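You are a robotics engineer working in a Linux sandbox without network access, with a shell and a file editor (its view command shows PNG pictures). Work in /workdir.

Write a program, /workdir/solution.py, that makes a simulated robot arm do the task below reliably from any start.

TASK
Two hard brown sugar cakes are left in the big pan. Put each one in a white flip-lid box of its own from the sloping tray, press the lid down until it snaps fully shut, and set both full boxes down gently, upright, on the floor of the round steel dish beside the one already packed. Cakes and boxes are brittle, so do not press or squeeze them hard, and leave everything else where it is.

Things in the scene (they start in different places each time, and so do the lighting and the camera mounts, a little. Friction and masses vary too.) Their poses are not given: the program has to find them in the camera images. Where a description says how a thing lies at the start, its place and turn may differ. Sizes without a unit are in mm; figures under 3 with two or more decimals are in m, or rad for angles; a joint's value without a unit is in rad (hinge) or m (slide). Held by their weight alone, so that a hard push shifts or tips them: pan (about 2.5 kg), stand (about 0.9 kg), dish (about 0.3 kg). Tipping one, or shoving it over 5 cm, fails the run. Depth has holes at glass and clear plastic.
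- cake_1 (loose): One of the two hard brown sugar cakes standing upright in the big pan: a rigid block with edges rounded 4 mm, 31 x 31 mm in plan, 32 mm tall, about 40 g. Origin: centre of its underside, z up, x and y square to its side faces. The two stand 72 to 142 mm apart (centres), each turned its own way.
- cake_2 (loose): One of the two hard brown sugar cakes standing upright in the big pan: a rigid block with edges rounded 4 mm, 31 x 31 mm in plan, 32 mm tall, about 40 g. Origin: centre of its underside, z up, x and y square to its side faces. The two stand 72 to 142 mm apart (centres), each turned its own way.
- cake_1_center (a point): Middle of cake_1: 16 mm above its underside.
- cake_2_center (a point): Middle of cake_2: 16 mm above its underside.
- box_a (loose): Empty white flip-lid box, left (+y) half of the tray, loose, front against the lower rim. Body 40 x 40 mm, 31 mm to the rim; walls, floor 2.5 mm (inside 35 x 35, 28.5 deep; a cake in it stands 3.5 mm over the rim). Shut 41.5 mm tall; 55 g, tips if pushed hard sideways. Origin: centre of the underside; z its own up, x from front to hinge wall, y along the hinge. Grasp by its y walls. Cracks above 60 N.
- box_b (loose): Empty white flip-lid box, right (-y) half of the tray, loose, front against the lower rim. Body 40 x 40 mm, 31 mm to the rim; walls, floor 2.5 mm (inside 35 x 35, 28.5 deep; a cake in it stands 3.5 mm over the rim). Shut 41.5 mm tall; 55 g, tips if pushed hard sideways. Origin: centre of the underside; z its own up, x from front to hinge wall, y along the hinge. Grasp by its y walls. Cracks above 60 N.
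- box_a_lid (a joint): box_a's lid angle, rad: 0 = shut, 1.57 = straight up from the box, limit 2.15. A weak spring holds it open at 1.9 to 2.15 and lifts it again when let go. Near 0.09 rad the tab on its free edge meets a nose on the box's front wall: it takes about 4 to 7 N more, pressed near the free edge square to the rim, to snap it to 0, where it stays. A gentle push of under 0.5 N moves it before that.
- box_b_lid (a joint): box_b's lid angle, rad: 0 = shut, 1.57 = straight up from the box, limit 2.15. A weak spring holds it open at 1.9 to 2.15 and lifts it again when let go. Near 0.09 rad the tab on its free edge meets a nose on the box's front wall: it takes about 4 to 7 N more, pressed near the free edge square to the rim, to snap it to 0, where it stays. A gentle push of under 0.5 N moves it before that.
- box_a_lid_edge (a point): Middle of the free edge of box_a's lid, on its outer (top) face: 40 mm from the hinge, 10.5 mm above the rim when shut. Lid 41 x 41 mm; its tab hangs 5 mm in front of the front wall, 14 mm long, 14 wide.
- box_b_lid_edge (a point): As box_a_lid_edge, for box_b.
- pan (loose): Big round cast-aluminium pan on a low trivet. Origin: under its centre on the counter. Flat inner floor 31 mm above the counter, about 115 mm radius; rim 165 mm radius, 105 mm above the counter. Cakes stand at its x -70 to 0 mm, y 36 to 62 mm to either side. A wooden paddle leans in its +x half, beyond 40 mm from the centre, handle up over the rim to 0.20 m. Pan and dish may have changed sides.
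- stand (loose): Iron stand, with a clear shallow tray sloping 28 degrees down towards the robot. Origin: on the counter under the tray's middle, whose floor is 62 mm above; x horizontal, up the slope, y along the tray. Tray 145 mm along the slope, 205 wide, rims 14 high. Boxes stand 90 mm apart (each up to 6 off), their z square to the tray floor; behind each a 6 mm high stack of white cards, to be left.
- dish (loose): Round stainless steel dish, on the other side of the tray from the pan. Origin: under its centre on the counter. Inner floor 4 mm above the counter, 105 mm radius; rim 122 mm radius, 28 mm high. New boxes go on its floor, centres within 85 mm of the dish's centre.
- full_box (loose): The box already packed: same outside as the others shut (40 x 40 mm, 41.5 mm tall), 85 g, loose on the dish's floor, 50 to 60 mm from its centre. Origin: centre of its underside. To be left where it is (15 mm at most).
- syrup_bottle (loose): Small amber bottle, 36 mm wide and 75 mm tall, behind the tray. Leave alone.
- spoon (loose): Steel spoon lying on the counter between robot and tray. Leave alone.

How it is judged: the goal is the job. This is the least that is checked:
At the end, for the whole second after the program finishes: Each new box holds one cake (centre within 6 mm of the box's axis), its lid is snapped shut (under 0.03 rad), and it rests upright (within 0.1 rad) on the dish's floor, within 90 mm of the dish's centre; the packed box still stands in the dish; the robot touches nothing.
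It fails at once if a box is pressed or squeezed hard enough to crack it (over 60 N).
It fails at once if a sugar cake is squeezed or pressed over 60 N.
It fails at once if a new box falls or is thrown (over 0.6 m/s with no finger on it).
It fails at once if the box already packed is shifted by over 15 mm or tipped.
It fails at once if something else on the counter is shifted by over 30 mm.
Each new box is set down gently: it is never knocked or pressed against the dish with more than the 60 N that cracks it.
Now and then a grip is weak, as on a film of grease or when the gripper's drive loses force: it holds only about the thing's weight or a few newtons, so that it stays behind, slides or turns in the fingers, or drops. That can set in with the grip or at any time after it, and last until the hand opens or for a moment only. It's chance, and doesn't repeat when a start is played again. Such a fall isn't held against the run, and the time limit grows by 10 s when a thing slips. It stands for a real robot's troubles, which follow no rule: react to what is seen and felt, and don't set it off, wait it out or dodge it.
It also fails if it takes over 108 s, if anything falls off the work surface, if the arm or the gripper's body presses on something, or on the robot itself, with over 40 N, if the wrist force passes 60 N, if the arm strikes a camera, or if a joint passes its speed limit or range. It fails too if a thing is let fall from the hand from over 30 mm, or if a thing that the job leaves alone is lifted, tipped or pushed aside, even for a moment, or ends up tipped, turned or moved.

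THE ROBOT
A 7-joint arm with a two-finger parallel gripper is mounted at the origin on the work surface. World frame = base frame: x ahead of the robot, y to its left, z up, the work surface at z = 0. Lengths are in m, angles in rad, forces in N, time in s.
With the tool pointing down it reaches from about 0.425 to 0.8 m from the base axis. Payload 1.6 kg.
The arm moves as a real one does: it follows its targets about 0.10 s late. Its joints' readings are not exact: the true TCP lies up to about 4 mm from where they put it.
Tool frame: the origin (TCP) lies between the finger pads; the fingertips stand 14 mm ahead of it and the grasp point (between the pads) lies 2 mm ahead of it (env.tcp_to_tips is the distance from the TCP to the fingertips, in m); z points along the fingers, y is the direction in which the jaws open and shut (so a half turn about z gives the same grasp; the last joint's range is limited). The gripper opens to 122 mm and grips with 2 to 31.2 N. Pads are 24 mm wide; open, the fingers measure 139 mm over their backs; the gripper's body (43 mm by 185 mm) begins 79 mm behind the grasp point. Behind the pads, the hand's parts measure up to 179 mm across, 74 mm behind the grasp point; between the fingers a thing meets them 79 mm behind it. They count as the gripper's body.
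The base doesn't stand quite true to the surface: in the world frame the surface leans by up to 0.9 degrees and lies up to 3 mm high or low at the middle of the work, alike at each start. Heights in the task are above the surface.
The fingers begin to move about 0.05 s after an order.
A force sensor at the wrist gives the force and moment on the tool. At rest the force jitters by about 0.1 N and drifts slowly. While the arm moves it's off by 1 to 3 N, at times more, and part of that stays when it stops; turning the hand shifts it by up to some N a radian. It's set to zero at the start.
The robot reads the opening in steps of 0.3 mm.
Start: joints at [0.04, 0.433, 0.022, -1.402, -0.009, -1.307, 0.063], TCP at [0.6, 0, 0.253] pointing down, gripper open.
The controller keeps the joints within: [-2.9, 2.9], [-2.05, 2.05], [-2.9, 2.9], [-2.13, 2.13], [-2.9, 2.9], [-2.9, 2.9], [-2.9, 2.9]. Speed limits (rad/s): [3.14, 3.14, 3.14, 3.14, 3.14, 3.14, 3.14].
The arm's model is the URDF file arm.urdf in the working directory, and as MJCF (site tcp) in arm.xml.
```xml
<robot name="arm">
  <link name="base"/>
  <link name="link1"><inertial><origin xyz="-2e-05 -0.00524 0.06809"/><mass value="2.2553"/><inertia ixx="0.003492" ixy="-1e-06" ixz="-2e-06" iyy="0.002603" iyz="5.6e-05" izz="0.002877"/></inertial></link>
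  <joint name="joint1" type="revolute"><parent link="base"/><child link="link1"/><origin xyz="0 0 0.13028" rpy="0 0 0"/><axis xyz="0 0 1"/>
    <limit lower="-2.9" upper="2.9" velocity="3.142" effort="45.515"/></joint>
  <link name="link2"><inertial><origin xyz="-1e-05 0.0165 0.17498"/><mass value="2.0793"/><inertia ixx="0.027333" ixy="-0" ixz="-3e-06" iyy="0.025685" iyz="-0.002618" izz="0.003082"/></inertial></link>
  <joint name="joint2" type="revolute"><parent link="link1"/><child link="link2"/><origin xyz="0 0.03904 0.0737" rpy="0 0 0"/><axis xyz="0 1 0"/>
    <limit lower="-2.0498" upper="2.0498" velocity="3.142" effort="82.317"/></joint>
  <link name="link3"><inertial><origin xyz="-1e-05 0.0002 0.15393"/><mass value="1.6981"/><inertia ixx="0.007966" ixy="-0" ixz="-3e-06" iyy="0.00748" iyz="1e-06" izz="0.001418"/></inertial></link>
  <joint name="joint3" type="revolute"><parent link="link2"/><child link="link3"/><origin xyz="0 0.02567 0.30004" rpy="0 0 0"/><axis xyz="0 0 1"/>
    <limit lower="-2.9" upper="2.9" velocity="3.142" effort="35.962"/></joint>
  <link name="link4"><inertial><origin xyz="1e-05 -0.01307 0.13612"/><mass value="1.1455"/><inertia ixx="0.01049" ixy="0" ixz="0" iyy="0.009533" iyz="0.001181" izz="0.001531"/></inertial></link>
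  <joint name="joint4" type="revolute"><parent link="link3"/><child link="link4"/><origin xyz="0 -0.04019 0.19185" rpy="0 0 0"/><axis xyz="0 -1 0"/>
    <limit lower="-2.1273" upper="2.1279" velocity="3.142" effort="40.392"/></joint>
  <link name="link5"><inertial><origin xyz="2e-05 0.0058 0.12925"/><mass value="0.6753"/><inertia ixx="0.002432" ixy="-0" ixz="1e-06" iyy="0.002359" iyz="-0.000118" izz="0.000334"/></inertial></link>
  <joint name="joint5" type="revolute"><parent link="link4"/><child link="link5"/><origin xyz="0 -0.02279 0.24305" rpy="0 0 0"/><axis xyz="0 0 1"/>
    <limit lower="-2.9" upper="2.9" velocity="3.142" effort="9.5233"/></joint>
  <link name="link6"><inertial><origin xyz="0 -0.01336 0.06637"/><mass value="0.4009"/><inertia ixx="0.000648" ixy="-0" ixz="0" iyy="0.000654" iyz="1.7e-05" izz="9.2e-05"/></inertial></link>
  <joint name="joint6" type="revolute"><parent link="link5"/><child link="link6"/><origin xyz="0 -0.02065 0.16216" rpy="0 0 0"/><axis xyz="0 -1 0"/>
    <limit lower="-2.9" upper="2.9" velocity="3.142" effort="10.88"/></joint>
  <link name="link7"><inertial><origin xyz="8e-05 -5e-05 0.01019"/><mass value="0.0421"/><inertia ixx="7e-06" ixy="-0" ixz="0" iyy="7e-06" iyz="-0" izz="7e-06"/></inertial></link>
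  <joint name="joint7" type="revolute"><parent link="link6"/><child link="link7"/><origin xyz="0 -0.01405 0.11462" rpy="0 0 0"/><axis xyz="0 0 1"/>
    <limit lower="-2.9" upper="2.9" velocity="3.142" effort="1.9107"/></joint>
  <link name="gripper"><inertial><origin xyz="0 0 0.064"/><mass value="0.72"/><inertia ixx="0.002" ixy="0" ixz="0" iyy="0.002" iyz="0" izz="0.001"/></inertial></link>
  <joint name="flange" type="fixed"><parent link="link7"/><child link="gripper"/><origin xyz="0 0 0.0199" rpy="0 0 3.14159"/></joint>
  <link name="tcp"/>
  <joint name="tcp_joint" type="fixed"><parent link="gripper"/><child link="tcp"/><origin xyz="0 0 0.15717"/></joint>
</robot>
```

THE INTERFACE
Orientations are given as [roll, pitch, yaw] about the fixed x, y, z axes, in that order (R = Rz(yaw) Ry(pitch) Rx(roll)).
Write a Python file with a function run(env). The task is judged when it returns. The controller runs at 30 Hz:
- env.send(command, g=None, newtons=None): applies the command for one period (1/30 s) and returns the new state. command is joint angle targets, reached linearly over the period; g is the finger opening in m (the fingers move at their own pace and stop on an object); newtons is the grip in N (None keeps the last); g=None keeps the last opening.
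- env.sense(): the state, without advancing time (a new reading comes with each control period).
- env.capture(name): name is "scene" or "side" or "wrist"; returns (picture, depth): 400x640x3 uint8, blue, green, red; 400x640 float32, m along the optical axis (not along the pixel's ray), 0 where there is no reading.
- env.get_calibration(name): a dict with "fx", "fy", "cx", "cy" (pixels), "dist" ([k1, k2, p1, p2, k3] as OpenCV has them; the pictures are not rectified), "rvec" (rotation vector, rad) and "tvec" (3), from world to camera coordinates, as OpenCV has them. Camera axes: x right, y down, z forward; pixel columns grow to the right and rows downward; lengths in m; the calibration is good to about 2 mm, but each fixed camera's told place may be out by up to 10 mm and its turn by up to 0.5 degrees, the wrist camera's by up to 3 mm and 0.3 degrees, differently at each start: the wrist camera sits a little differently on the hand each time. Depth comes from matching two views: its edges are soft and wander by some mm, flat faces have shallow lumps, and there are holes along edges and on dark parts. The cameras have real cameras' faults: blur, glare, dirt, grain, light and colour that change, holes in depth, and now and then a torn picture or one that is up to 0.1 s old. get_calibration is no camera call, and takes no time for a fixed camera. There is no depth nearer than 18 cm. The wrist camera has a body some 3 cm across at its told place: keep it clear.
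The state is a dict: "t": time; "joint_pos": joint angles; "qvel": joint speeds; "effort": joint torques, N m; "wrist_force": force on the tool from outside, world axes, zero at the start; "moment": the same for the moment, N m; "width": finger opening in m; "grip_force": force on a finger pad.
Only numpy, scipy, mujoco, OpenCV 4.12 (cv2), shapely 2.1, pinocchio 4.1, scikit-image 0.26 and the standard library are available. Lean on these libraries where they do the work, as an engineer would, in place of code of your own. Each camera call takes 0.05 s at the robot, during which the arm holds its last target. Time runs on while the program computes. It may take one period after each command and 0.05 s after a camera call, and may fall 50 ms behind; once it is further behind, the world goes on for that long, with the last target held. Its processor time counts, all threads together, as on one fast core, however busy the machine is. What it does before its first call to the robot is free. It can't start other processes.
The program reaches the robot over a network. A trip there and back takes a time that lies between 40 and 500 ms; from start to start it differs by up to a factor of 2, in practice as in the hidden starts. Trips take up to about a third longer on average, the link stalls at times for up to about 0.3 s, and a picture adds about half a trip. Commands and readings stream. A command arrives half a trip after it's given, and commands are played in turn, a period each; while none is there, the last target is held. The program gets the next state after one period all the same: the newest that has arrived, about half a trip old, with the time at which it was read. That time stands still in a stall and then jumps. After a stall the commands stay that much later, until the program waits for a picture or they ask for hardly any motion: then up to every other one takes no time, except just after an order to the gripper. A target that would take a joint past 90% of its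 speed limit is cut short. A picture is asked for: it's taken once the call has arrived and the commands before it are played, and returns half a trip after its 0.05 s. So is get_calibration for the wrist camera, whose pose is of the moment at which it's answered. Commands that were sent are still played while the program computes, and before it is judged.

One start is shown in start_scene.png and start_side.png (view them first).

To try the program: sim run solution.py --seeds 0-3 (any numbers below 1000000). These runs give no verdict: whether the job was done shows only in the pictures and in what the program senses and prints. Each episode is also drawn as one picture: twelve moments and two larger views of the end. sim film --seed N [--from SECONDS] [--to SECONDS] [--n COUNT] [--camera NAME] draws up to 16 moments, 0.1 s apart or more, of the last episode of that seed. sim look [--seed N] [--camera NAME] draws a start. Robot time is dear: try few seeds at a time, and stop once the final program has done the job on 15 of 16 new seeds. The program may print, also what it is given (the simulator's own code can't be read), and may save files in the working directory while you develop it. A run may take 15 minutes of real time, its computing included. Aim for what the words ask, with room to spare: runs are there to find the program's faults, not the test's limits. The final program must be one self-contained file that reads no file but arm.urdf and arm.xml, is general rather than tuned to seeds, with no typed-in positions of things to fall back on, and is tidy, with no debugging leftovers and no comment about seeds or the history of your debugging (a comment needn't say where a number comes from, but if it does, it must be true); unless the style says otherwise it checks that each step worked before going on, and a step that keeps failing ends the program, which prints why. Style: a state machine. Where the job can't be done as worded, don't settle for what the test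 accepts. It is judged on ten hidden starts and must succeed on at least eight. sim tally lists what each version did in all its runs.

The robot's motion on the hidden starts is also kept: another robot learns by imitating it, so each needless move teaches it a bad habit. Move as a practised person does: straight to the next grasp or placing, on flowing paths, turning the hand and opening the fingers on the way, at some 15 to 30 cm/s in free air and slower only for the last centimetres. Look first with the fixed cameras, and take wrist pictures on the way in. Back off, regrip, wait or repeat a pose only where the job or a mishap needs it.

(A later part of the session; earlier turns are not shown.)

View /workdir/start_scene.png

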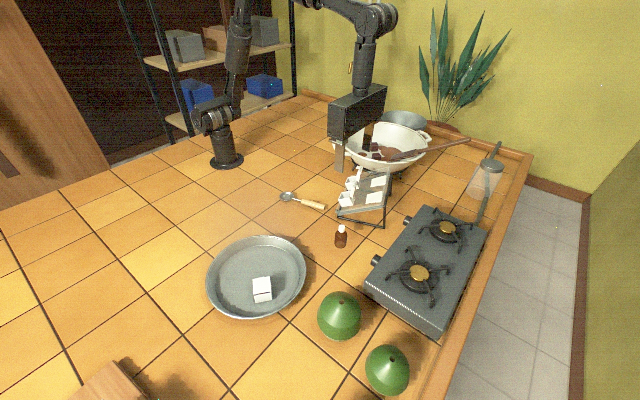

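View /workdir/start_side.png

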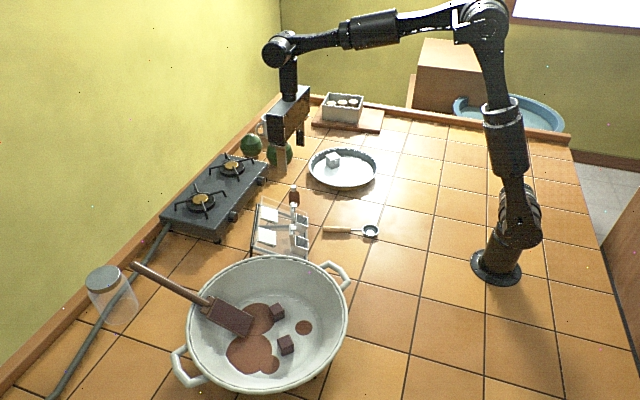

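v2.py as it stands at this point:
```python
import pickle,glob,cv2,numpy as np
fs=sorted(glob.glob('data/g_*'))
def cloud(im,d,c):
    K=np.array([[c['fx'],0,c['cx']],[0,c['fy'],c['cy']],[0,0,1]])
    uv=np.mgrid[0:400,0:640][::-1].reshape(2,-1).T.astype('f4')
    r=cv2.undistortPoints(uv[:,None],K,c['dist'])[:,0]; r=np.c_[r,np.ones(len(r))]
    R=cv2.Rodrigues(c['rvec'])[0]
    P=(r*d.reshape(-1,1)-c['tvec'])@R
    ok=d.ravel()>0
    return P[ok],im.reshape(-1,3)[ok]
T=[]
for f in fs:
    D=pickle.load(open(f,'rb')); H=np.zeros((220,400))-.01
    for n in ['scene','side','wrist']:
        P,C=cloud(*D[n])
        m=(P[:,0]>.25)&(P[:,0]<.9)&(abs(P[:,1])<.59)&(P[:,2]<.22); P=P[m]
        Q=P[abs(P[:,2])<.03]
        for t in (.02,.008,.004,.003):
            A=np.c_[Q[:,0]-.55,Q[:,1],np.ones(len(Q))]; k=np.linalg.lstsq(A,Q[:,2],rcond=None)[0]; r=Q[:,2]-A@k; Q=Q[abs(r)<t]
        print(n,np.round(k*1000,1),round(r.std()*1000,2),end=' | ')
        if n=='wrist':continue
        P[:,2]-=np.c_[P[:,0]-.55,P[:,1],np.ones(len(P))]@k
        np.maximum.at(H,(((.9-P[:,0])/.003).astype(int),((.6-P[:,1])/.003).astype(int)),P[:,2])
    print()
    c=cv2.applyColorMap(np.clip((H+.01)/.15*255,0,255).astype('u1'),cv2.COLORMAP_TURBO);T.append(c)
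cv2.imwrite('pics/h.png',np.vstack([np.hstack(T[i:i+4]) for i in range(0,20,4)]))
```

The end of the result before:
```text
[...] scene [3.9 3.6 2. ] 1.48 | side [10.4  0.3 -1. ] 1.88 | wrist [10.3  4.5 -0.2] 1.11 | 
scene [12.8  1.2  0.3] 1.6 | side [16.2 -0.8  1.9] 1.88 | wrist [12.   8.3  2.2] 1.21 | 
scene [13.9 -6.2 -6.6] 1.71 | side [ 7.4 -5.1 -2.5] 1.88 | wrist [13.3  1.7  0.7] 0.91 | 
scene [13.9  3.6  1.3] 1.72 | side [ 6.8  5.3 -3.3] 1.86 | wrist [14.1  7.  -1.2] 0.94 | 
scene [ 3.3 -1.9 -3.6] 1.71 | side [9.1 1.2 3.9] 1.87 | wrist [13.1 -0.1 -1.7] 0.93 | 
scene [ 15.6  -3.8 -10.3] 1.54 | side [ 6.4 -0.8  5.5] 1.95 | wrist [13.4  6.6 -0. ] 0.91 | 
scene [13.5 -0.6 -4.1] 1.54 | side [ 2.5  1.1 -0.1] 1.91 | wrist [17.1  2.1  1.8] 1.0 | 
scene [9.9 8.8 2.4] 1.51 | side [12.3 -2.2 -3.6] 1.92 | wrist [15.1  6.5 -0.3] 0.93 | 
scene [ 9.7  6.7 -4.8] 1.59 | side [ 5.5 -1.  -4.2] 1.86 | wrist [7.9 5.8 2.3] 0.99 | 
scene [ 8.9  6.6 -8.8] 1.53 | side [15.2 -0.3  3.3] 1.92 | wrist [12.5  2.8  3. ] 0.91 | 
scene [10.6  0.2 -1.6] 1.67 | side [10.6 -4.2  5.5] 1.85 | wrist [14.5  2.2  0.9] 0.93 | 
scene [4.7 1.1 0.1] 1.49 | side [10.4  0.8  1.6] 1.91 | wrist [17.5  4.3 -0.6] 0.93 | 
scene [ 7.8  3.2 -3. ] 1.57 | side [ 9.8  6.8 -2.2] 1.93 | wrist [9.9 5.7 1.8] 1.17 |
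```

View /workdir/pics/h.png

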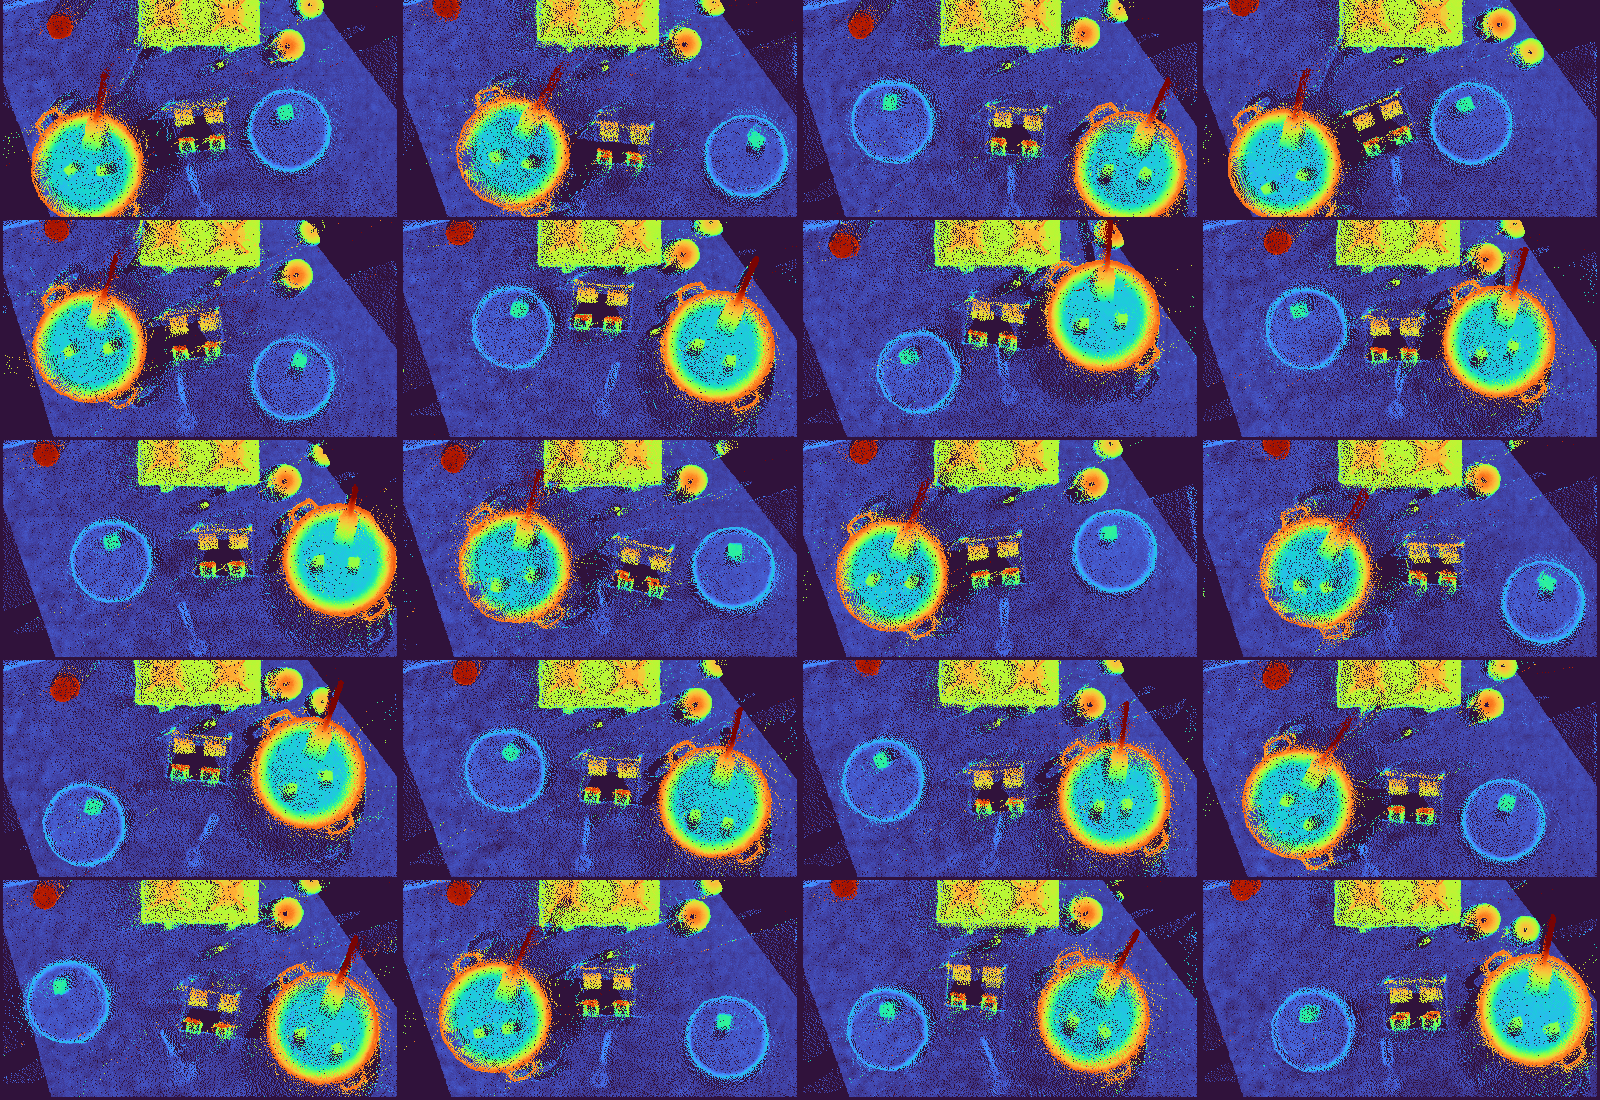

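```bash
cd /workdir; mkdir -p src; cat > src/a_base.py <<'E'
"""Pack two sugar cakes into flip-lid boxes, shut the lids and set the boxes in the dish.

The fixed cameras give a rough map of the counter; wrist pictures taken on the way in give
the exact poses. The arm cannot fold far enough to stand square to the sloping tray, so the
hand stays nearly upright there and leans the other way in the pan and in the dish.
"""
from dataclasses import dataclass
from functools import cached_property, lru_cache
from itertools import product

import cv2
import mujoco
import numpy as np
from scipy import ndimage
from scipy.optimize import least_squares
from scipy.spatial import ConvexHull, cKDTree
from scipy.spatial.transform import Rotation

cv2.setNumThreads(1)

DT = 1 / 30
MM = 1e-3
UP = np.array([0.0, 0.0, 1.0])

# The things.
CAKE_HALF = np.array([15.5, 15.5, 16.0]) * MM
CAKE_ROUND = 4 * MM
BOX_HALF, BOX_INNER, BOX_RIM, BOX_TOP = 20 * MM, 17.5 * MM, 31 * MM, 41.5 * MM
BOX_SPACING = 90 * MM
SLOPE = np.radians(28)
PAN_RADIUS, PAN_RIM, PAN_FLOOR, PAN_FLOOR_RADIUS = 0.165, 0.105, 0.031, 0.115
DISH_RADIUS, DISH_RIM, DISH_FLOOR, DISH_FLOOR_RADIUS = 0.122, 0.028, 0.004, 0.105

# The hand. Its frame lies between the fingertips: z up the fingers, y along the jaws,
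# x towards the wrist camera.
PAD_HALF = 12 * MM
TIPS_TO_WRIST = 0.3057
SHOULDER = np.array([0.0, 0.0, 0.204])
FOLDED_REACH, STRETCHED_REACH = 0.449, 0.88     # shoulder to wrist, with a margin
FAST, MEDIUM, SLOW = 0.28, 0.12, 0.04           # m/s
TURN_RATE = 1.3                                 # rad/s


class Failure(Exception):
    """The job cannot go on; the message says why."""


# ---------------------------------------------------------------------------- geometry

def frame(xyz=(0, 0, 0), yaw=0.0, tilt=0.0, roll=0.0):
    """4x4 pose; a positive tilt raises its x axis, as the tray's slope does."""
    pose = np.eye(4)
    pose[:3, :3] = Rotation.from_euler("ZYX", [yaw, -tilt, roll]).as_matrix()
    pose[:3, 3] = xyz
    return pose


def angles(pose):
    """Yaw, tilt and roll as frame() takes them."""
    return Rotation.from_matrix(pose[:3, :3]).as_euler("ZYX") * [1, -1, 1]


def apply(pose, points):
    return np.asarray(points) @ pose[:3, :3].T + pose[:3, 3]


def shifted(pose, offset):
    """The pose moved by an offset in world axes."""
    moved = pose.copy()
    moved[:3, 3] += offset
    return moved


def wrap(angle, period=2 * np.pi):
    return (angle + period / 2) % period - period / 2


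def bearing(point):
    return np.arctan2(point[1], point[0])


inv = np.linalg.inv
norm = np.linalg.norm


def in_reach(hand):
    wrist = apply(hand, [0, 0, TIPS_TO_WRIST])
    return FOLDED_REACH < norm(wrist - SHOULDER) < STRETCHED_REACH


def lean_into_reach(hand):
    """The hand pose, leant away from the base as little as the elbow's range asks for."""
    outward = bearing(hand[:3, 3])
    axis = np.array([-np.sin(outward), np.cos(outward), 0.0])
    for lean in np.radians(np.arange(0, 40, 0.5)):
        leant = hand.copy()
        leant[:3, :3] = Rotation.from_rotvec(lean * axis).as_matrix() @ hand[:3, :3]
        if in_reach(leant):
            return leant
    raise Failure(f"the place {hand[:3, 3].round(3)} is out of reach")


# ---------------------------------------------------------------------------- cameras

@lru_cache
def pixel_rays(lens):
    """Each pixel's ray, at unit depth, for lens = (fx, fy, cx, cy, *distortion)."""
    fx, fy, cx, cy, *dist = lens
    pixels = np.mgrid[0:400, 0:640][::-1].reshape(2, -1).T.astype(np.float32)
    matrix = np.array([[fx, 0, cx], [0, fy, cy], [0, 0, 1]])
    rays = cv2.undistortPoints(pixels[:, None], matrix, np.array(dist)).reshape(400, 640, 2)
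    return np.dstack([rays, np.ones((400, 640), np.float32)])


def lens_of(calibration):
    return tuple(calibration[key] for key in ("fx", "fy", "cx", "cy")) + tuple(calibration["dist"])


def pose_of(calibration):
    world_to_camera = frame(np.ravel(calibration["tvec"]))
    world_to_camera[:3, :3] = Rotation.from_rotvec(np.ravel(calibration["rvec"])).as_matrix()
    return inv(world_to_camera)


@dataclass
class View:
    """A picture with its depth, lens and camera pose."""
    picture: np.ndarray
    depth: np.ndarray
    lens: tuple
    pose: np.ndarray

    @cached_property
    def points(self):
        """World points of the pixels that have depth."""
        seen = self.depth > 0
        return apply(self.pose, pixel_rays(self.lens)[seen] * self.depth[seen, None])

    @cached_property
    def colours(self):
        return self.picture[self.depth > 0]

    def project(self, points):
        """Pixel (column, row) of world points."""
        fx, fy, cx, cy, k1, k2, _, _, k3 = self.lens
        local = (np.asarray(points) - self.pose[:3, 3]) @ self.pose[:3, :3]
        xy = local[..., :2] / local[..., 2:]
        r2 = (xy ** 2).sum(-1, keepdims=True)
        return xy * (1 + r2 * (k1 + r2 * (k2 + r2 * k3))) * [fx, fy] + [cx, cy]


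def counter_frame(points):
    """Pose of the counter's plane (z = height above it), fitted to the points near z = 0."""
    near = points[np.abs(points[:, 2]) < 0.03]
    near = near[::max(1, len(near) // 4000)]
    basis = np.c_[near[:, :2], np.ones(len(near))]
    plane = np.array([0, 0, np.median(near[:, 2])])
    for band in (15 * MM, 8 * MM, 4 * MM, 3 * MM):
        on = np.abs(near[:, 2] - basis @ plane) < band
        plane = np.linalg.lstsq(basis[on], near[on, 2], rcond=None)[0]
    return frame([0, 0, plane[2]], tilt=plane[0], roll=plane[1])


E
cat > src/b_survey.py <<'E'
# ---------------------------------------------------------------------------- rough map

class HeightMap:
    """Heights above the counter within the arm's reach, from the fixed cameras."""
    CELL = 4 * MM
    CORNER = np.array([0.16, -0.68])
    SHAPE = (185, 340)

    def __init__(self, views):
        self.height = np.full(self.SHAPE, -1.0, np.float32)
        points, colours, planes = [], [], []
        for view in views:
            cells = self.cell(view.points)
            inside = ((cells > 2) & (cells < np.subtract(self.SHAPE, 3))).all(1)
            inside &= np.abs(view.points[:, 2] - 0.09) < 0.125
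            planes.append(counter_frame(view.points[inside]))
            points.append(apply(inv(planes[-1]), view.points[inside]))
            colours.append(view.colours[inside])
        self.points, self.colours = np.vstack(points), np.vstack(colours)
        self.lean = np.mean([angles(plane) for plane in planes], axis=0)
        np.maximum.at(self.height, tuple(self.cell(self.points).T),
                      self.points[:, 2].astype(np.float32))
        unseen = self.height < -0.5
        self.height[unseen] = ndimage.grey_closing(self.height, 3)[unseen]
        self.xy = self.place(np.moveaxis(np.indices(self.SHAPE), 0, -1))

    def cell(self, points):
        return np.floor((points[..., :2] - self.CORNER) / self.CELL).astype(int)

    def place(self, cell):
        return (np.asarray(cell) + 0.5) * self.CELL + self.CORNER

    def offsets(self, radius):
        """x and y of a square kernel's cells."""
        n = int(radius / self.CELL) + 1
        return np.mgrid[-n:n + 1, -n:n + 1] * self.CELL

    def share(self, low, high, kernel):
        """For each cell, the share of the kernel around it whose height is in the band."""
        band = ((self.height > low) & (self.height < high)).astype(np.float32)
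        return cv2.filter2D(band, -1, (kernel / kernel.sum()).astype(np.float32),
                            borderType=cv2.BORDER_CONSTANT)

    def ring(self, inner, outer):
        radius = np.hypot(*self.offsets(outer))
        return (radius >= inner) & (radius <= outer)

    def within(self, centre, radius):
        return norm(self.xy - centre[:2], axis=-1) < radius

    def best(self, score):
        cell = np.unravel_index(np.argmax(score), score.shape)
        return self.place(cell), score[cell]

    def find_vessel(self, name, radius, rim, floor, floor_radius):
        """Centre of a round vessel, by its rim and its floor."""
        wall = self.share(0.85 * rim - 0.009, rim + 0.008, self.ring(radius - 0.010, radius + 0.002))
        hollow = self.share(-2, floor + 0.008, self.ring(0, floor_radius - 0.01))
        centre, score = self.best(wall * hollow)
        if score < 0.25:
            raise Failure(f"the {name} is not to be seen")
        return centre

    def find_blocks(self, centre, radius, top, half, count):
        """Centres of up to count free-standing blocks with their tops at the given height."""
        score = (self.share(top - 0.014, top + 0.009, self.ring(0, half))
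                 * self.share(-2, top - 0.014, self.ring(half + 0.014, half + 0.022)) ** 2
                 * self.within(centre, radius))
        found = []
        while len(found) < count and score.max() > 0.3:
            found.append(self.best(ndimage.gaussian_filter(score, 1))[0])
            score[self.within(found[-1], 0.05)] = 0
        return found

    def find_open_boxes(self, pan, dish):
        """Rough poses of the two open boxes: rims, lids, and the cards up the slope."""
        x, y = self.offsets(0.13)
        allowed = (self.within((pan + dish) / 2, 0.22) & ~self.within(pan, PAN_RADIUS + 0.06)
                   & ~self.within(dish, DISH_RADIUS + 0.06))
        fits = []
        for yaw in np.radians(np.arange(-42, 43, 6)):
            along = x * np.cos(yaw) + y * np.sin(yaw)
            across = np.abs(y * np.cos(yaw) - x * np.sin(yaw))
            lanes = np.abs(across - BOX_SPACING / 2) < BOX_HALF
            parts = [self.share(0.040, 0.085, lanes & (np.abs(along + 0.006) < 0.014)),
                     self.share(0.100, 0.135, lanes & (np.abs(along - 0.022) < 0.008)),
                     self.share(0.065, 0.110, lanes & (np.abs(along - 0.095) < 0.018)),
                     self.share(-2, 0.030, (across < 0.08) & (np.abs(along + 0.05) < 0.012)),
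                     self.share(-2, 0.050, (across < 0.014) & (np.abs(along) < 0.025))]
            fits.append((*self.best(np.mean(parts, axis=0) * allowed), yaw))
        middle, score, yaw = max(fits, key=lambda fit: fit[1])
        if score < 0.65:
            raise Failure("the open boxes are not to be seen")
        rims = frame([*middle, RIM_HEIGHT], yaw, SLOPE)
        self.dbg = score
        return [rims @ frame([0, side * BOX_SPACING / 2, -BOX_RIM]) for side in (1, -1)]


RIM_HEIGHT = 0.066
E
cat > t1.py <<'E'
exec(open('src/a_base.py').read()+open('src/b_survey.py').read())
import pickle,glob,time
T=[]
for f in sorted(glob.glob('data/g_*')):
    D=pickle.load(open(f,'rb')); t=time.process_time()
    m=HeightMap([View(D[n][0],D[n][1],lens_of(D[n][2]),pose_of(D[n][2])) for n in('scene','side')])
    t1=time.process_time()
    pan=m.find_vessel('pan',PAN_RADIUS,PAN_RIM,PAN_FLOOR,PAN_FLOOR_RADIUS)
    dish=m.find_vessel('dish',DISH_RADIUS,DISH_RIM,DISH_FLOOR,DISH_FLOOR_RADIUS)
    cakes=m.find_blocks(pan,.105,.063,.0155,2); fb=m.find_blocks(dish,.08,.0455,.02,1)
    bx=m.find_open_boxes(pan,dish)
    print(round(t1-t,2),round(time.process_time()-t1,2),pan.round(3),dish.round(3),len(cakes),len(fb),round(m.dbg,2),[round(norm(apply(b,[0,0,.031])[:2]),3) for b in bx],np.degrees(angles(bx[0])[0]).round(),[round(norm(c),3) for c in cakes])
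    c=cv2.applyColorMap(np.clip((m.height+.01)/.15*255,0,255).astype('u1'),cv2.COLORMAP_TURBO)
    for p in [pan,dish,*cakes,*fb,*[apply(b,[0,0,.031]) for b in bx]]:
        cv2.circle(c,tuple(int(v) for v in m.cell(p)[::-1]),2,(255,0,255),-1)
    T.append(c[::-1,::-1])
cv2.imwrite('pics/h.png',cv2.resize(np.vstack([np.hstack(T[i:i+4]) for i in range(0,20,4)]),None,fx=1.3,fy=1.3))
E
python t1.py
```

View /workdir/pics/h.png

```text
0.43 0.56 [0.398 0.338] [ 0.51  -0.266] 2 1 0.86 [np.float64(0.463), np.float64(0.473)] 6.0 [np.float64(0.486), np.float64(0.552)]
0.22 0.58 [0.442 0.262] [ 0.434 -0.438] 2 1 0.82 [np.float64(0.423), np.float64(0.416)] -12.0 [np.float64(0.462), np.float64(0.529)]
0.22 0.57 [ 0.398 -0.39 ] [0.534 0.322] 2 1 0.87 [np.float64(0.455), np.float64(0.453)] -6.0 [np.float64(0.579), np.float64(0.506)]
0.21 0.56 [0.402 0.35 ] [ 0.53  -0.214] 2 1 0.86 [np.float64(0.458), np.float64(0.488)] 24.0 [np.float64(0.473), np.float64(0.52)]
0.21 0.55 [0.518 0.33 ] [ 0.422 -0.278] 2 1 0.83 [np.float64(0.496), np.float64(0.504)] 6.0 [np.float64(0.639), np.float64(0.584)]
0.21 0.58 [ 0.518 -0.354] [0.578 0.262] 2 1 0.88 [np.float64(0.589), np.float64(0.579)] -6.0 [np.float64(0.617), np.float64(0.601)]
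0.22 0.58 [ 0.61 -0.31] [0.442 0.242] 2 1 0.88 [np.float64(0.538), np.float64(0.535)] 0.0 [np.float64(0.708), np.float64(0.639)]
0.25 0.57 [ 0.534 -0.298] [0.574 0.278] 2 1 0.89 [np.float64(0.494), np.float64(0.491)] 0.0 [np.float64(0.622), np.float64(0.555)]
0.23 0.59 [ 0.538 -0.418] [0.538 0.266] 2 1 0.87 [np.float64(0.507), np.float64(0.519)] 0.0 [np.float64(0.703), np.float64(0.641)]
0.24 0.57 [0.518 0.254] [ 0.514 -0.402] 2 1 0.87 [np.float64(0.473), np.float64(0.477)] -12.0 [np.float64(0.532), np.float64(0.56)]
0.21 0.54 [0.494 0.326] [ 0.566 -0.346] 2 1 0.87 [np.float64(0.48), np.float64(0.488)] 6.0 [np.float64(0.544), np.float64(0.615)]
0.21 0.55 [0.502 0.254] [ 0.414 -0.43 ] 2 1 0.81 [np.float64(0.466), np.float64(0.485)] 0.0 [np.float64(0.509), np.float64(0.552)]
0.22 0.57 [ 0.562 -0.326] [0.406 0.346] 2 1 0.89 [np.float64(0.562), np.float64(0.55)] -6.0 [np.float64(0.671), np.float64(0.581)]
0.22 0.58 [ 0.474 -0.346] [0.57  0.282] 2 1 0.92 [np.float64(0.491), np.float64(0.486)] -6.0 [np.float64(0.56), np.float64(0.52)]
0.24 0.56 [ 0.486 -0.342] [0.538 0.35 ] 2 1 0.87 [np.float64(0.457), np.float64(0.456)] 0.0 [np.float64(0.603), np.float64(0.544)]
0.23 0.58 [0.47  0.306] [ 0.418 -0.31 ] 2 1 0.91 [np.float64(0.435), np.float64(0.433)] -6.0 [np.float64(0.488), np.float64(0.588)]
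0.24 0.58 [ 0.458 -0.366] [0.534 0.394] 2 1 0.87 [np.float64(0.46), np.float64(0.446)] -12.0 [np.float64(0.569), np.float64(0.532)]
0.24 0.57 [0.49  0.318] [ 0.43  -0.382] 2 1 0.91 [np.float64(0.511), np.float64(0.514)] 0.0 [np.float64(0.532), np.float64(0.571)]
0.24 0.57 [ 0.49  -0.282] [0.45  0.338] 2 1 0.82 [np.float64(0.546), np.float64(0.514)] -12.0 [np.float64(0.542), np.float64(0.525)]
0.23 0.56 [ 0.514 -0.402] [0.446 0.262] 2 1 0.87 [np.float64(0.47), np.float64(0.478)] 0.0 [np.float64(0.58), np.float64(0.642)]
```

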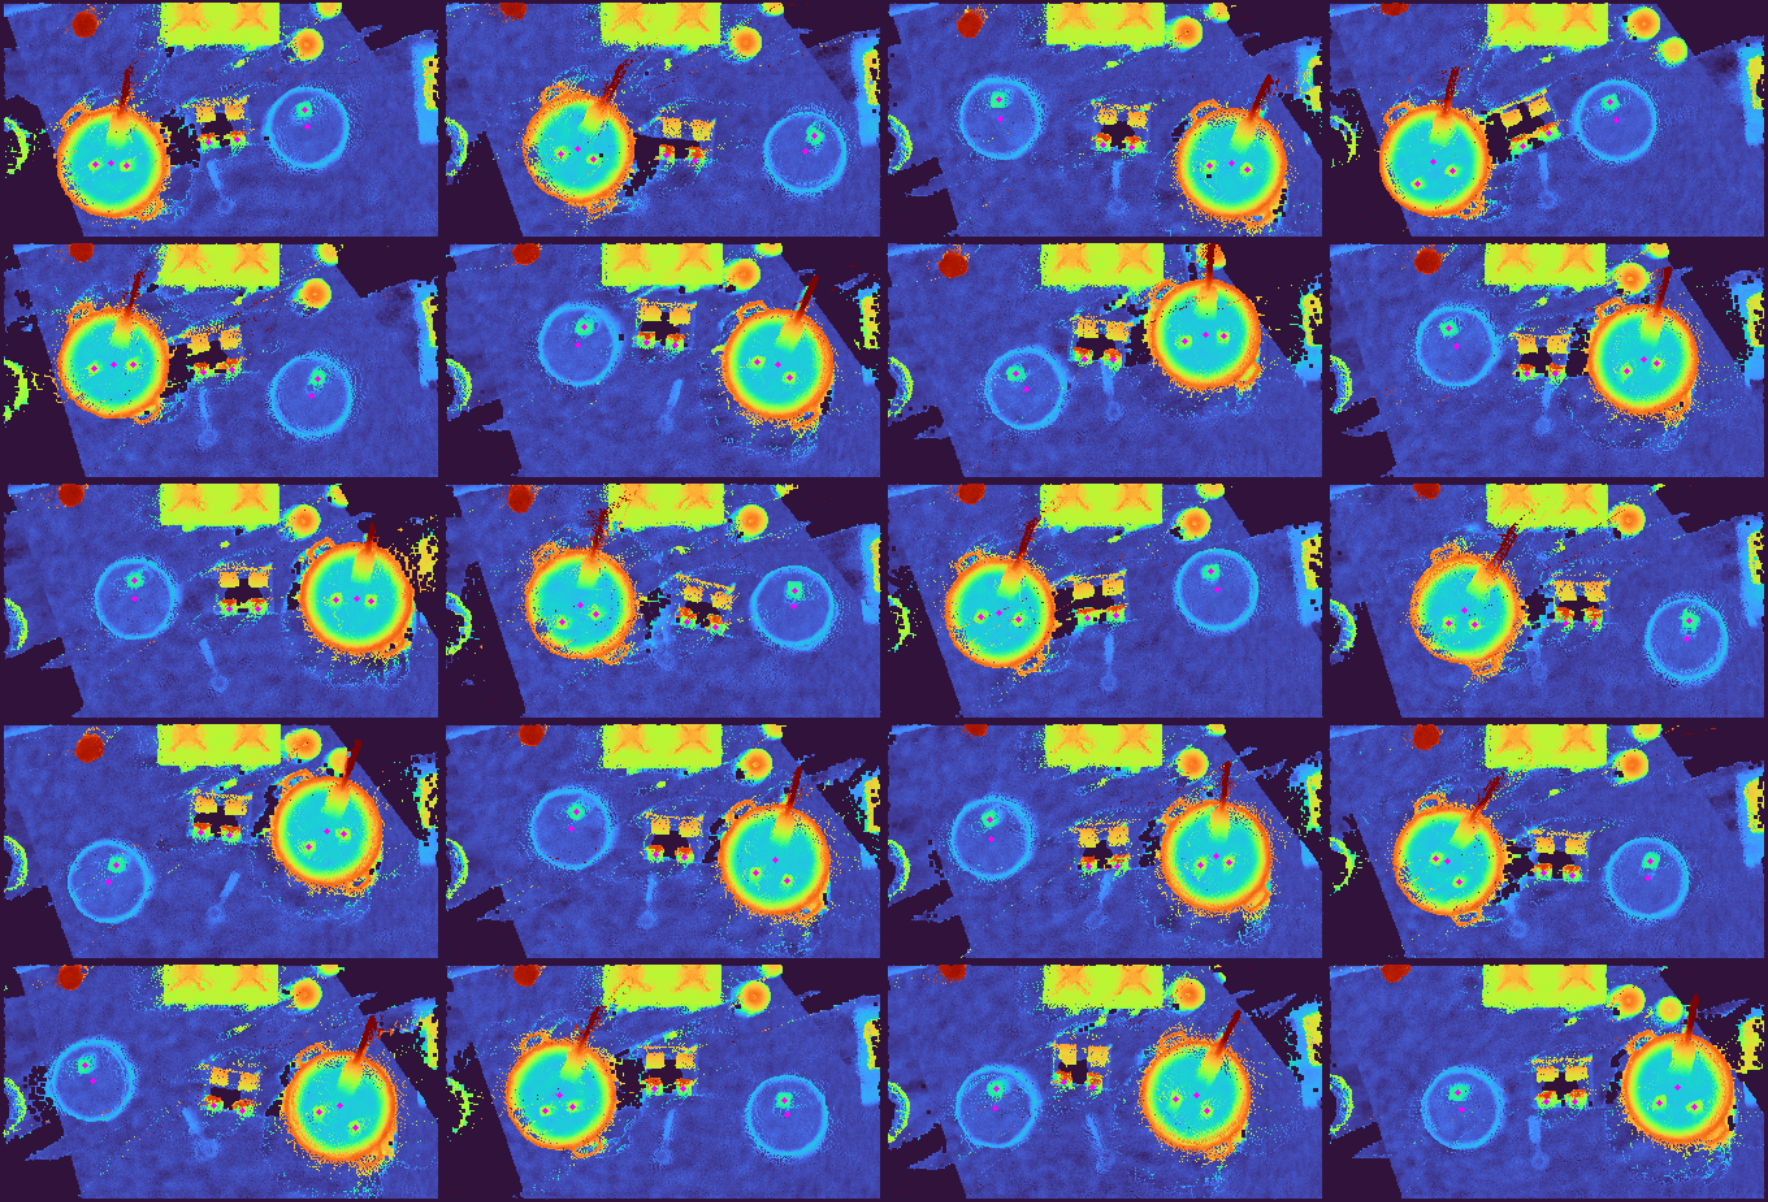

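```bash
cd /workdir; python - <<'E'
import mujoco,numpy as np
m=mujoco.MjModel.from_xml_path('arm.xml');d=mujoco.MjData(m);d.qpos[:]=[0.0368,0.4331,0.0258,-1.402,-0.0039,-1.3042,0.0638];mujoco.mj_kinematics(m,d);print(d.site_xpos,d.site_xmat.round(3),d.xpos)
E
cat > src/c_arm.py <<'E'


# ---------------------------------------------------------------------------- the arm

class Kinematics:
    """Forward and inverse kinematics of the hand frame."""
    LIMITS = np.array([2.85, 2.0, 2.85, 2.115, 2.85, 2.85, 2.85])

    def __init__(self, tcp_to_tips):
        self.model = mujoco.MjModel.from_xml_path("arm.xml")
        self.data = mujoco.MjData(self.model)
        self.tcp_to_hand = frame([0, 0, tcp_to_tips], tilt=np.pi)

    def forward(self, joints):
        self.data.qpos[:] = joints
        mujoco.mj_kinematics(self.model, self.data)
        tcp = np.eye(4)
        tcp[:3, :3], tcp[:3, 3] = self.data.site_xmat[0].reshape(3, 3), self.data.site_xpos[0]
        return tcp @ self.tcp_to_hand

    def inverse(self, hand, joints):
        """Joint angles near the given ones; the spare freedom keeps the elbow up."""
        jacobian = np.zeros((6, 7))
        drift = -0.1 * joints * np.eye(7)[2]
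        for step in range(30):
            now = self.forward(joints)
            error = np.r_[hand[:3, 3] - now[:3, 3],
                          cv2.Rodrigues(hand[:3, :3] @ now[:3, :3].T)[0].ravel()]
            if step and norm(error) < 2e-5:
                break
            mujoco.mj_comPos(self.model, self.data)
            mujoco.mj_jacSite(self.model, self.data, jacobian[:3], jacobian[3:], 0)
            change = drift + jacobian.T @ np.linalg.solve(
                jacobian @ jacobian.T + 1e-5 * np.eye(6), error - jacobian @ drift)
            joints = np.clip(joints + change, -self.LIMITS, self.LIMITS)
            drift = np.zeros(7)
        if norm(error) > 0.01:
            raise Failure(f"the place {hand[:3, 3].round(3)} is out of reach")
        return joints


@dataclass
class Via:
    """A hand pose to pass, with the speed up to it and the opening to have on arrival."""
    pose: np.ndarray
    speed: float = FAST
    opening: float = None


def flowing_path(start, opening, vias, ease):
    """Hand poses and openings, a period apart; corners and ends are eased over `ease` seconds."""
    knots, times = [np.r_[start[:3, 3], angles(start), opening]], [0.0]
    for via in vias:
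        last = knots[-1]
        turn = wrap(angles(via.pose) - last[3:6])
        knots.append(np.r_[via.pose[:3, 3], last[3:6] + turn,
                           last[6] if via.opening is None else via.opening])
        times.append(times[-1] + max(norm(knots[-1][:3] - last[:3]) / via.speed,
                                     norm(turn) / TURN_RATE, 1e-3))
    clock = np.arange(0, times[-1] + DT, DT)
    window = np.hanning(round(ease / DT) + 2)[1:-1]
    track = [np.convolve(np.pad(np.interp(clock, times, column), len(window) - 1, "edge"),
                         window / window.sum(), "valid") for column in np.transpose(knots)]
    return [(frame(row[:3], *row[3:6]), row[6]) for row in np.transpose(track)[1:]]


class Arm:
    """Streams hand motions to the robot and takes its pictures."""

    def __init__(self, env):
        self.env = env
        self.kinematics = Kinematics(env.tcp_to_tips)
        self.state = env.sense()
        self.joints = np.array(self.state["joint_pos"])
        self.target = self.kinematics.forward(self.joints)
        self.opening, self.grip = self.state["width"], 15.0
        calibration = env.get_calibration("wrist")
        self.lens = lens_of(calibration)
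        self.camera = inv(self.target) @ pose_of(calibration)

    @property
    def hand(self):
        return self.kinematics.forward(self.state["joint_pos"])

    def step(self, hand=None):
        if hand is not None:
            self.joints, self.target = self.kinematics.inverse(hand, self.joints), hand
        self.state = self.env.send(self.joints, g=self.opening, newtons=self.grip)

    def move(self, *vias, ease=0.45, until=None):
        for hand, self.opening in flowing_path(self.target, self.opening, vias, ease):
            self.step(hand)
            if until and until():
                return True
        return False

    def hold(self, seconds):
        for _ in range(round(seconds / DT)):
            self.step()

    def look(self):
        picture, depth = self.env.capture("wrist")
        self.state = self.env.sense()
        return View(picture, depth, self.lens, self.hand @ self.camera)

    def fixed_views(self):
        views = []
        for name in ("scene", "side"):
            calibration = self.env.get_calibration(name)
            views.append(View(*self.env.capture(name), lens_of(calibration), pose_of(calibration)))
        return views
E
cat > dev_wrap.py <<'E'

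import pickle as _pk, time as _tm
_run=run
class _Env:
    def __init__(s,e): s.e=e; s.tcp_to_tips=e.tcp_to_tips; s.log=[]; s.pics=[]; s.cal={}; s.notes=[]
    def send(s,q,g=None,newtons=None):
        st=s.e.send(q,g=g,newtons=newtons); s.log.append((np.array(q),g,newtons,st)); return st
    def sense(s): return s.e.sense()
    def capture(s,n):
        r=s.e.capture(n); s.pics.append((n,r[0],r[1],s.e.sense(),len(s.log))); return r
    def get_calibration(s,n):
        s.cal[n]=s.e.get_calibration(n); return s.cal[n]
def run(env):
    e=_Env(env)
    if 'Job' in globals():
        import copy
        def wrapst(name,f):
            def g(self):
                print('%.1f'%e.sense()['t'],name)
                e.notes.append((name,len(e.log),len(e.pics),{k:copy.deepcopy(v) for k,v in vars(self).items() if isinstance(v,(np.ndarray,list,float,int))},self.arm.camera.copy()))
                return f(self)
            g.__name__=name
            return g
        for n in Job.ATTEMPTS: setattr(Job,n,wrapst(n,getattr(Job,n)))
    try: _run(e)
    finally:
        st=e.sense(); print('END t=%.1f'%st['t'])
        for n in ('scene','side'): e.capture(n)
        import os
        f='data/r_%s.pkl'%os.urandom(4).hex(); print('LOG',f)
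        _pk.dump(dict(log=e.log,pics=e.pics,cal=e.cal,notes=e.notes),open(f,'wb'))
E
cat > ex1.py <<'E'

def run(env):
    arm=Arm(env); print(arm.camera.round(4))
    m=HeightMap(arm.fixed_views())
    pan=m.find_vessel('pan',PAN_RADIUS,PAN_RIM,PAN_FLOOR,PAN_FLOOR_RADIUS)
    dish=m.find_vessel('dish',DISH_RADIUS,DISH_RIM,DISH_FLOOR,DISH_FLOOR_RADIUS)
    cakes=m.find_blocks(pan,.105,.063,.0155,2); fb=m.find_blocks(dish,.08,.0455,.02,1)
    bx=m.find_open_boxes(pan,dish)
    b=bx[0]; rim=apply(b,[0,0,.031]); yaw=angles(b)[0]
    def shot(p,o=.122,n=1):
        arm.move(Via(lean_into_reach(p),opening=o))
        for i in range(n): arm.look(); arm.hold(.4)
    F=frame(rim,yaw)
    shot(F@frame([-.05,0,.11],0,.15),.031,2)
    shot(F@frame([-.09,0,.09],0,.6),.0)
    shot(F@frame([-.0,0,.14],.7,0),.06)
    shot(F@frame([.0,0.03,.12],1.57,-.6))
    shot(F@frame([.02,0,.12],0,-.5))
    shot(frame([*cakes[0],.2],bearing(cakes[0]),-.2))
    shot(frame([*cakes[0],.063],bearing(cakes[0]),-.3)@frame([0,0,.08]),.06)
    shot(frame([*cakes[0],.2],bearing(cakes[0]),-.2))
    shot(frame([*fb[0],.18],bearing(fb[0]),0))
    shot(frame([*fb[0],.045],bearing(fb[0]),-.5)@frame([0,0,.07]))
    shot(frame([*fb[0],.045],bearing(fb[0]),.6)@frame([-.01,0,.07]))
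E
cat > go.sh <<'E'
#!/bin/bash
# usage: go.sh main.py seeds
if [ "$1" = sol ]; then cat src/*.py > solution.py; cat solution.py dev_wrap.py > dev.py; else cat src/[a-d]*.py $1 dev_wrap.py > dev.py; fi
sim run dev.py --seeds $2 > last.txt 2>&1
awk '/^seed/{s=$2;sub(":","",s)} /LOG/{system("mv "$2" data/s"s".pkl")}' last.txt
grep -v LOG last.txt | awk '/^    [0-9.]+ [a-z_]+$/{printf " %s:%s",$2,$1;p=1;next}{if(p)print "";p=0;print}'
E
chmod +x go.sh
```

```text
[[0.60078809 0.00154859 0.25204443]] [[ 1.    -0.003  0.002 -0.003 -1.     0.007  0.002 -0.007 -1.   ]] [[ 0.00000000e+00  0.00000000e+00  0.00000000e+00]
 [ 0.00000000e+00  0.00000000e+00  1.30280000e-01]
 [-1.43634776e-03  3.90135682e-02  2.03980000e-01]
 [ 1.23456718e-01  6.92991004e-02  4.76317032e-01]
 [ 2.06337665e-01  3.21466523e-02  6.50018220e-01]
 [ 4.41860570e-01  2.42050301e-02  5.86311247e-01]
 [ 5.99347277e-01  1.34724569e-02  5.43825519e-01]
 [ 6.00435400e-01  2.74122497e-04  4.29109492e-01]
 [ 6.00475037e-01  4.17353272e-04  4.09210047e-01]]
```

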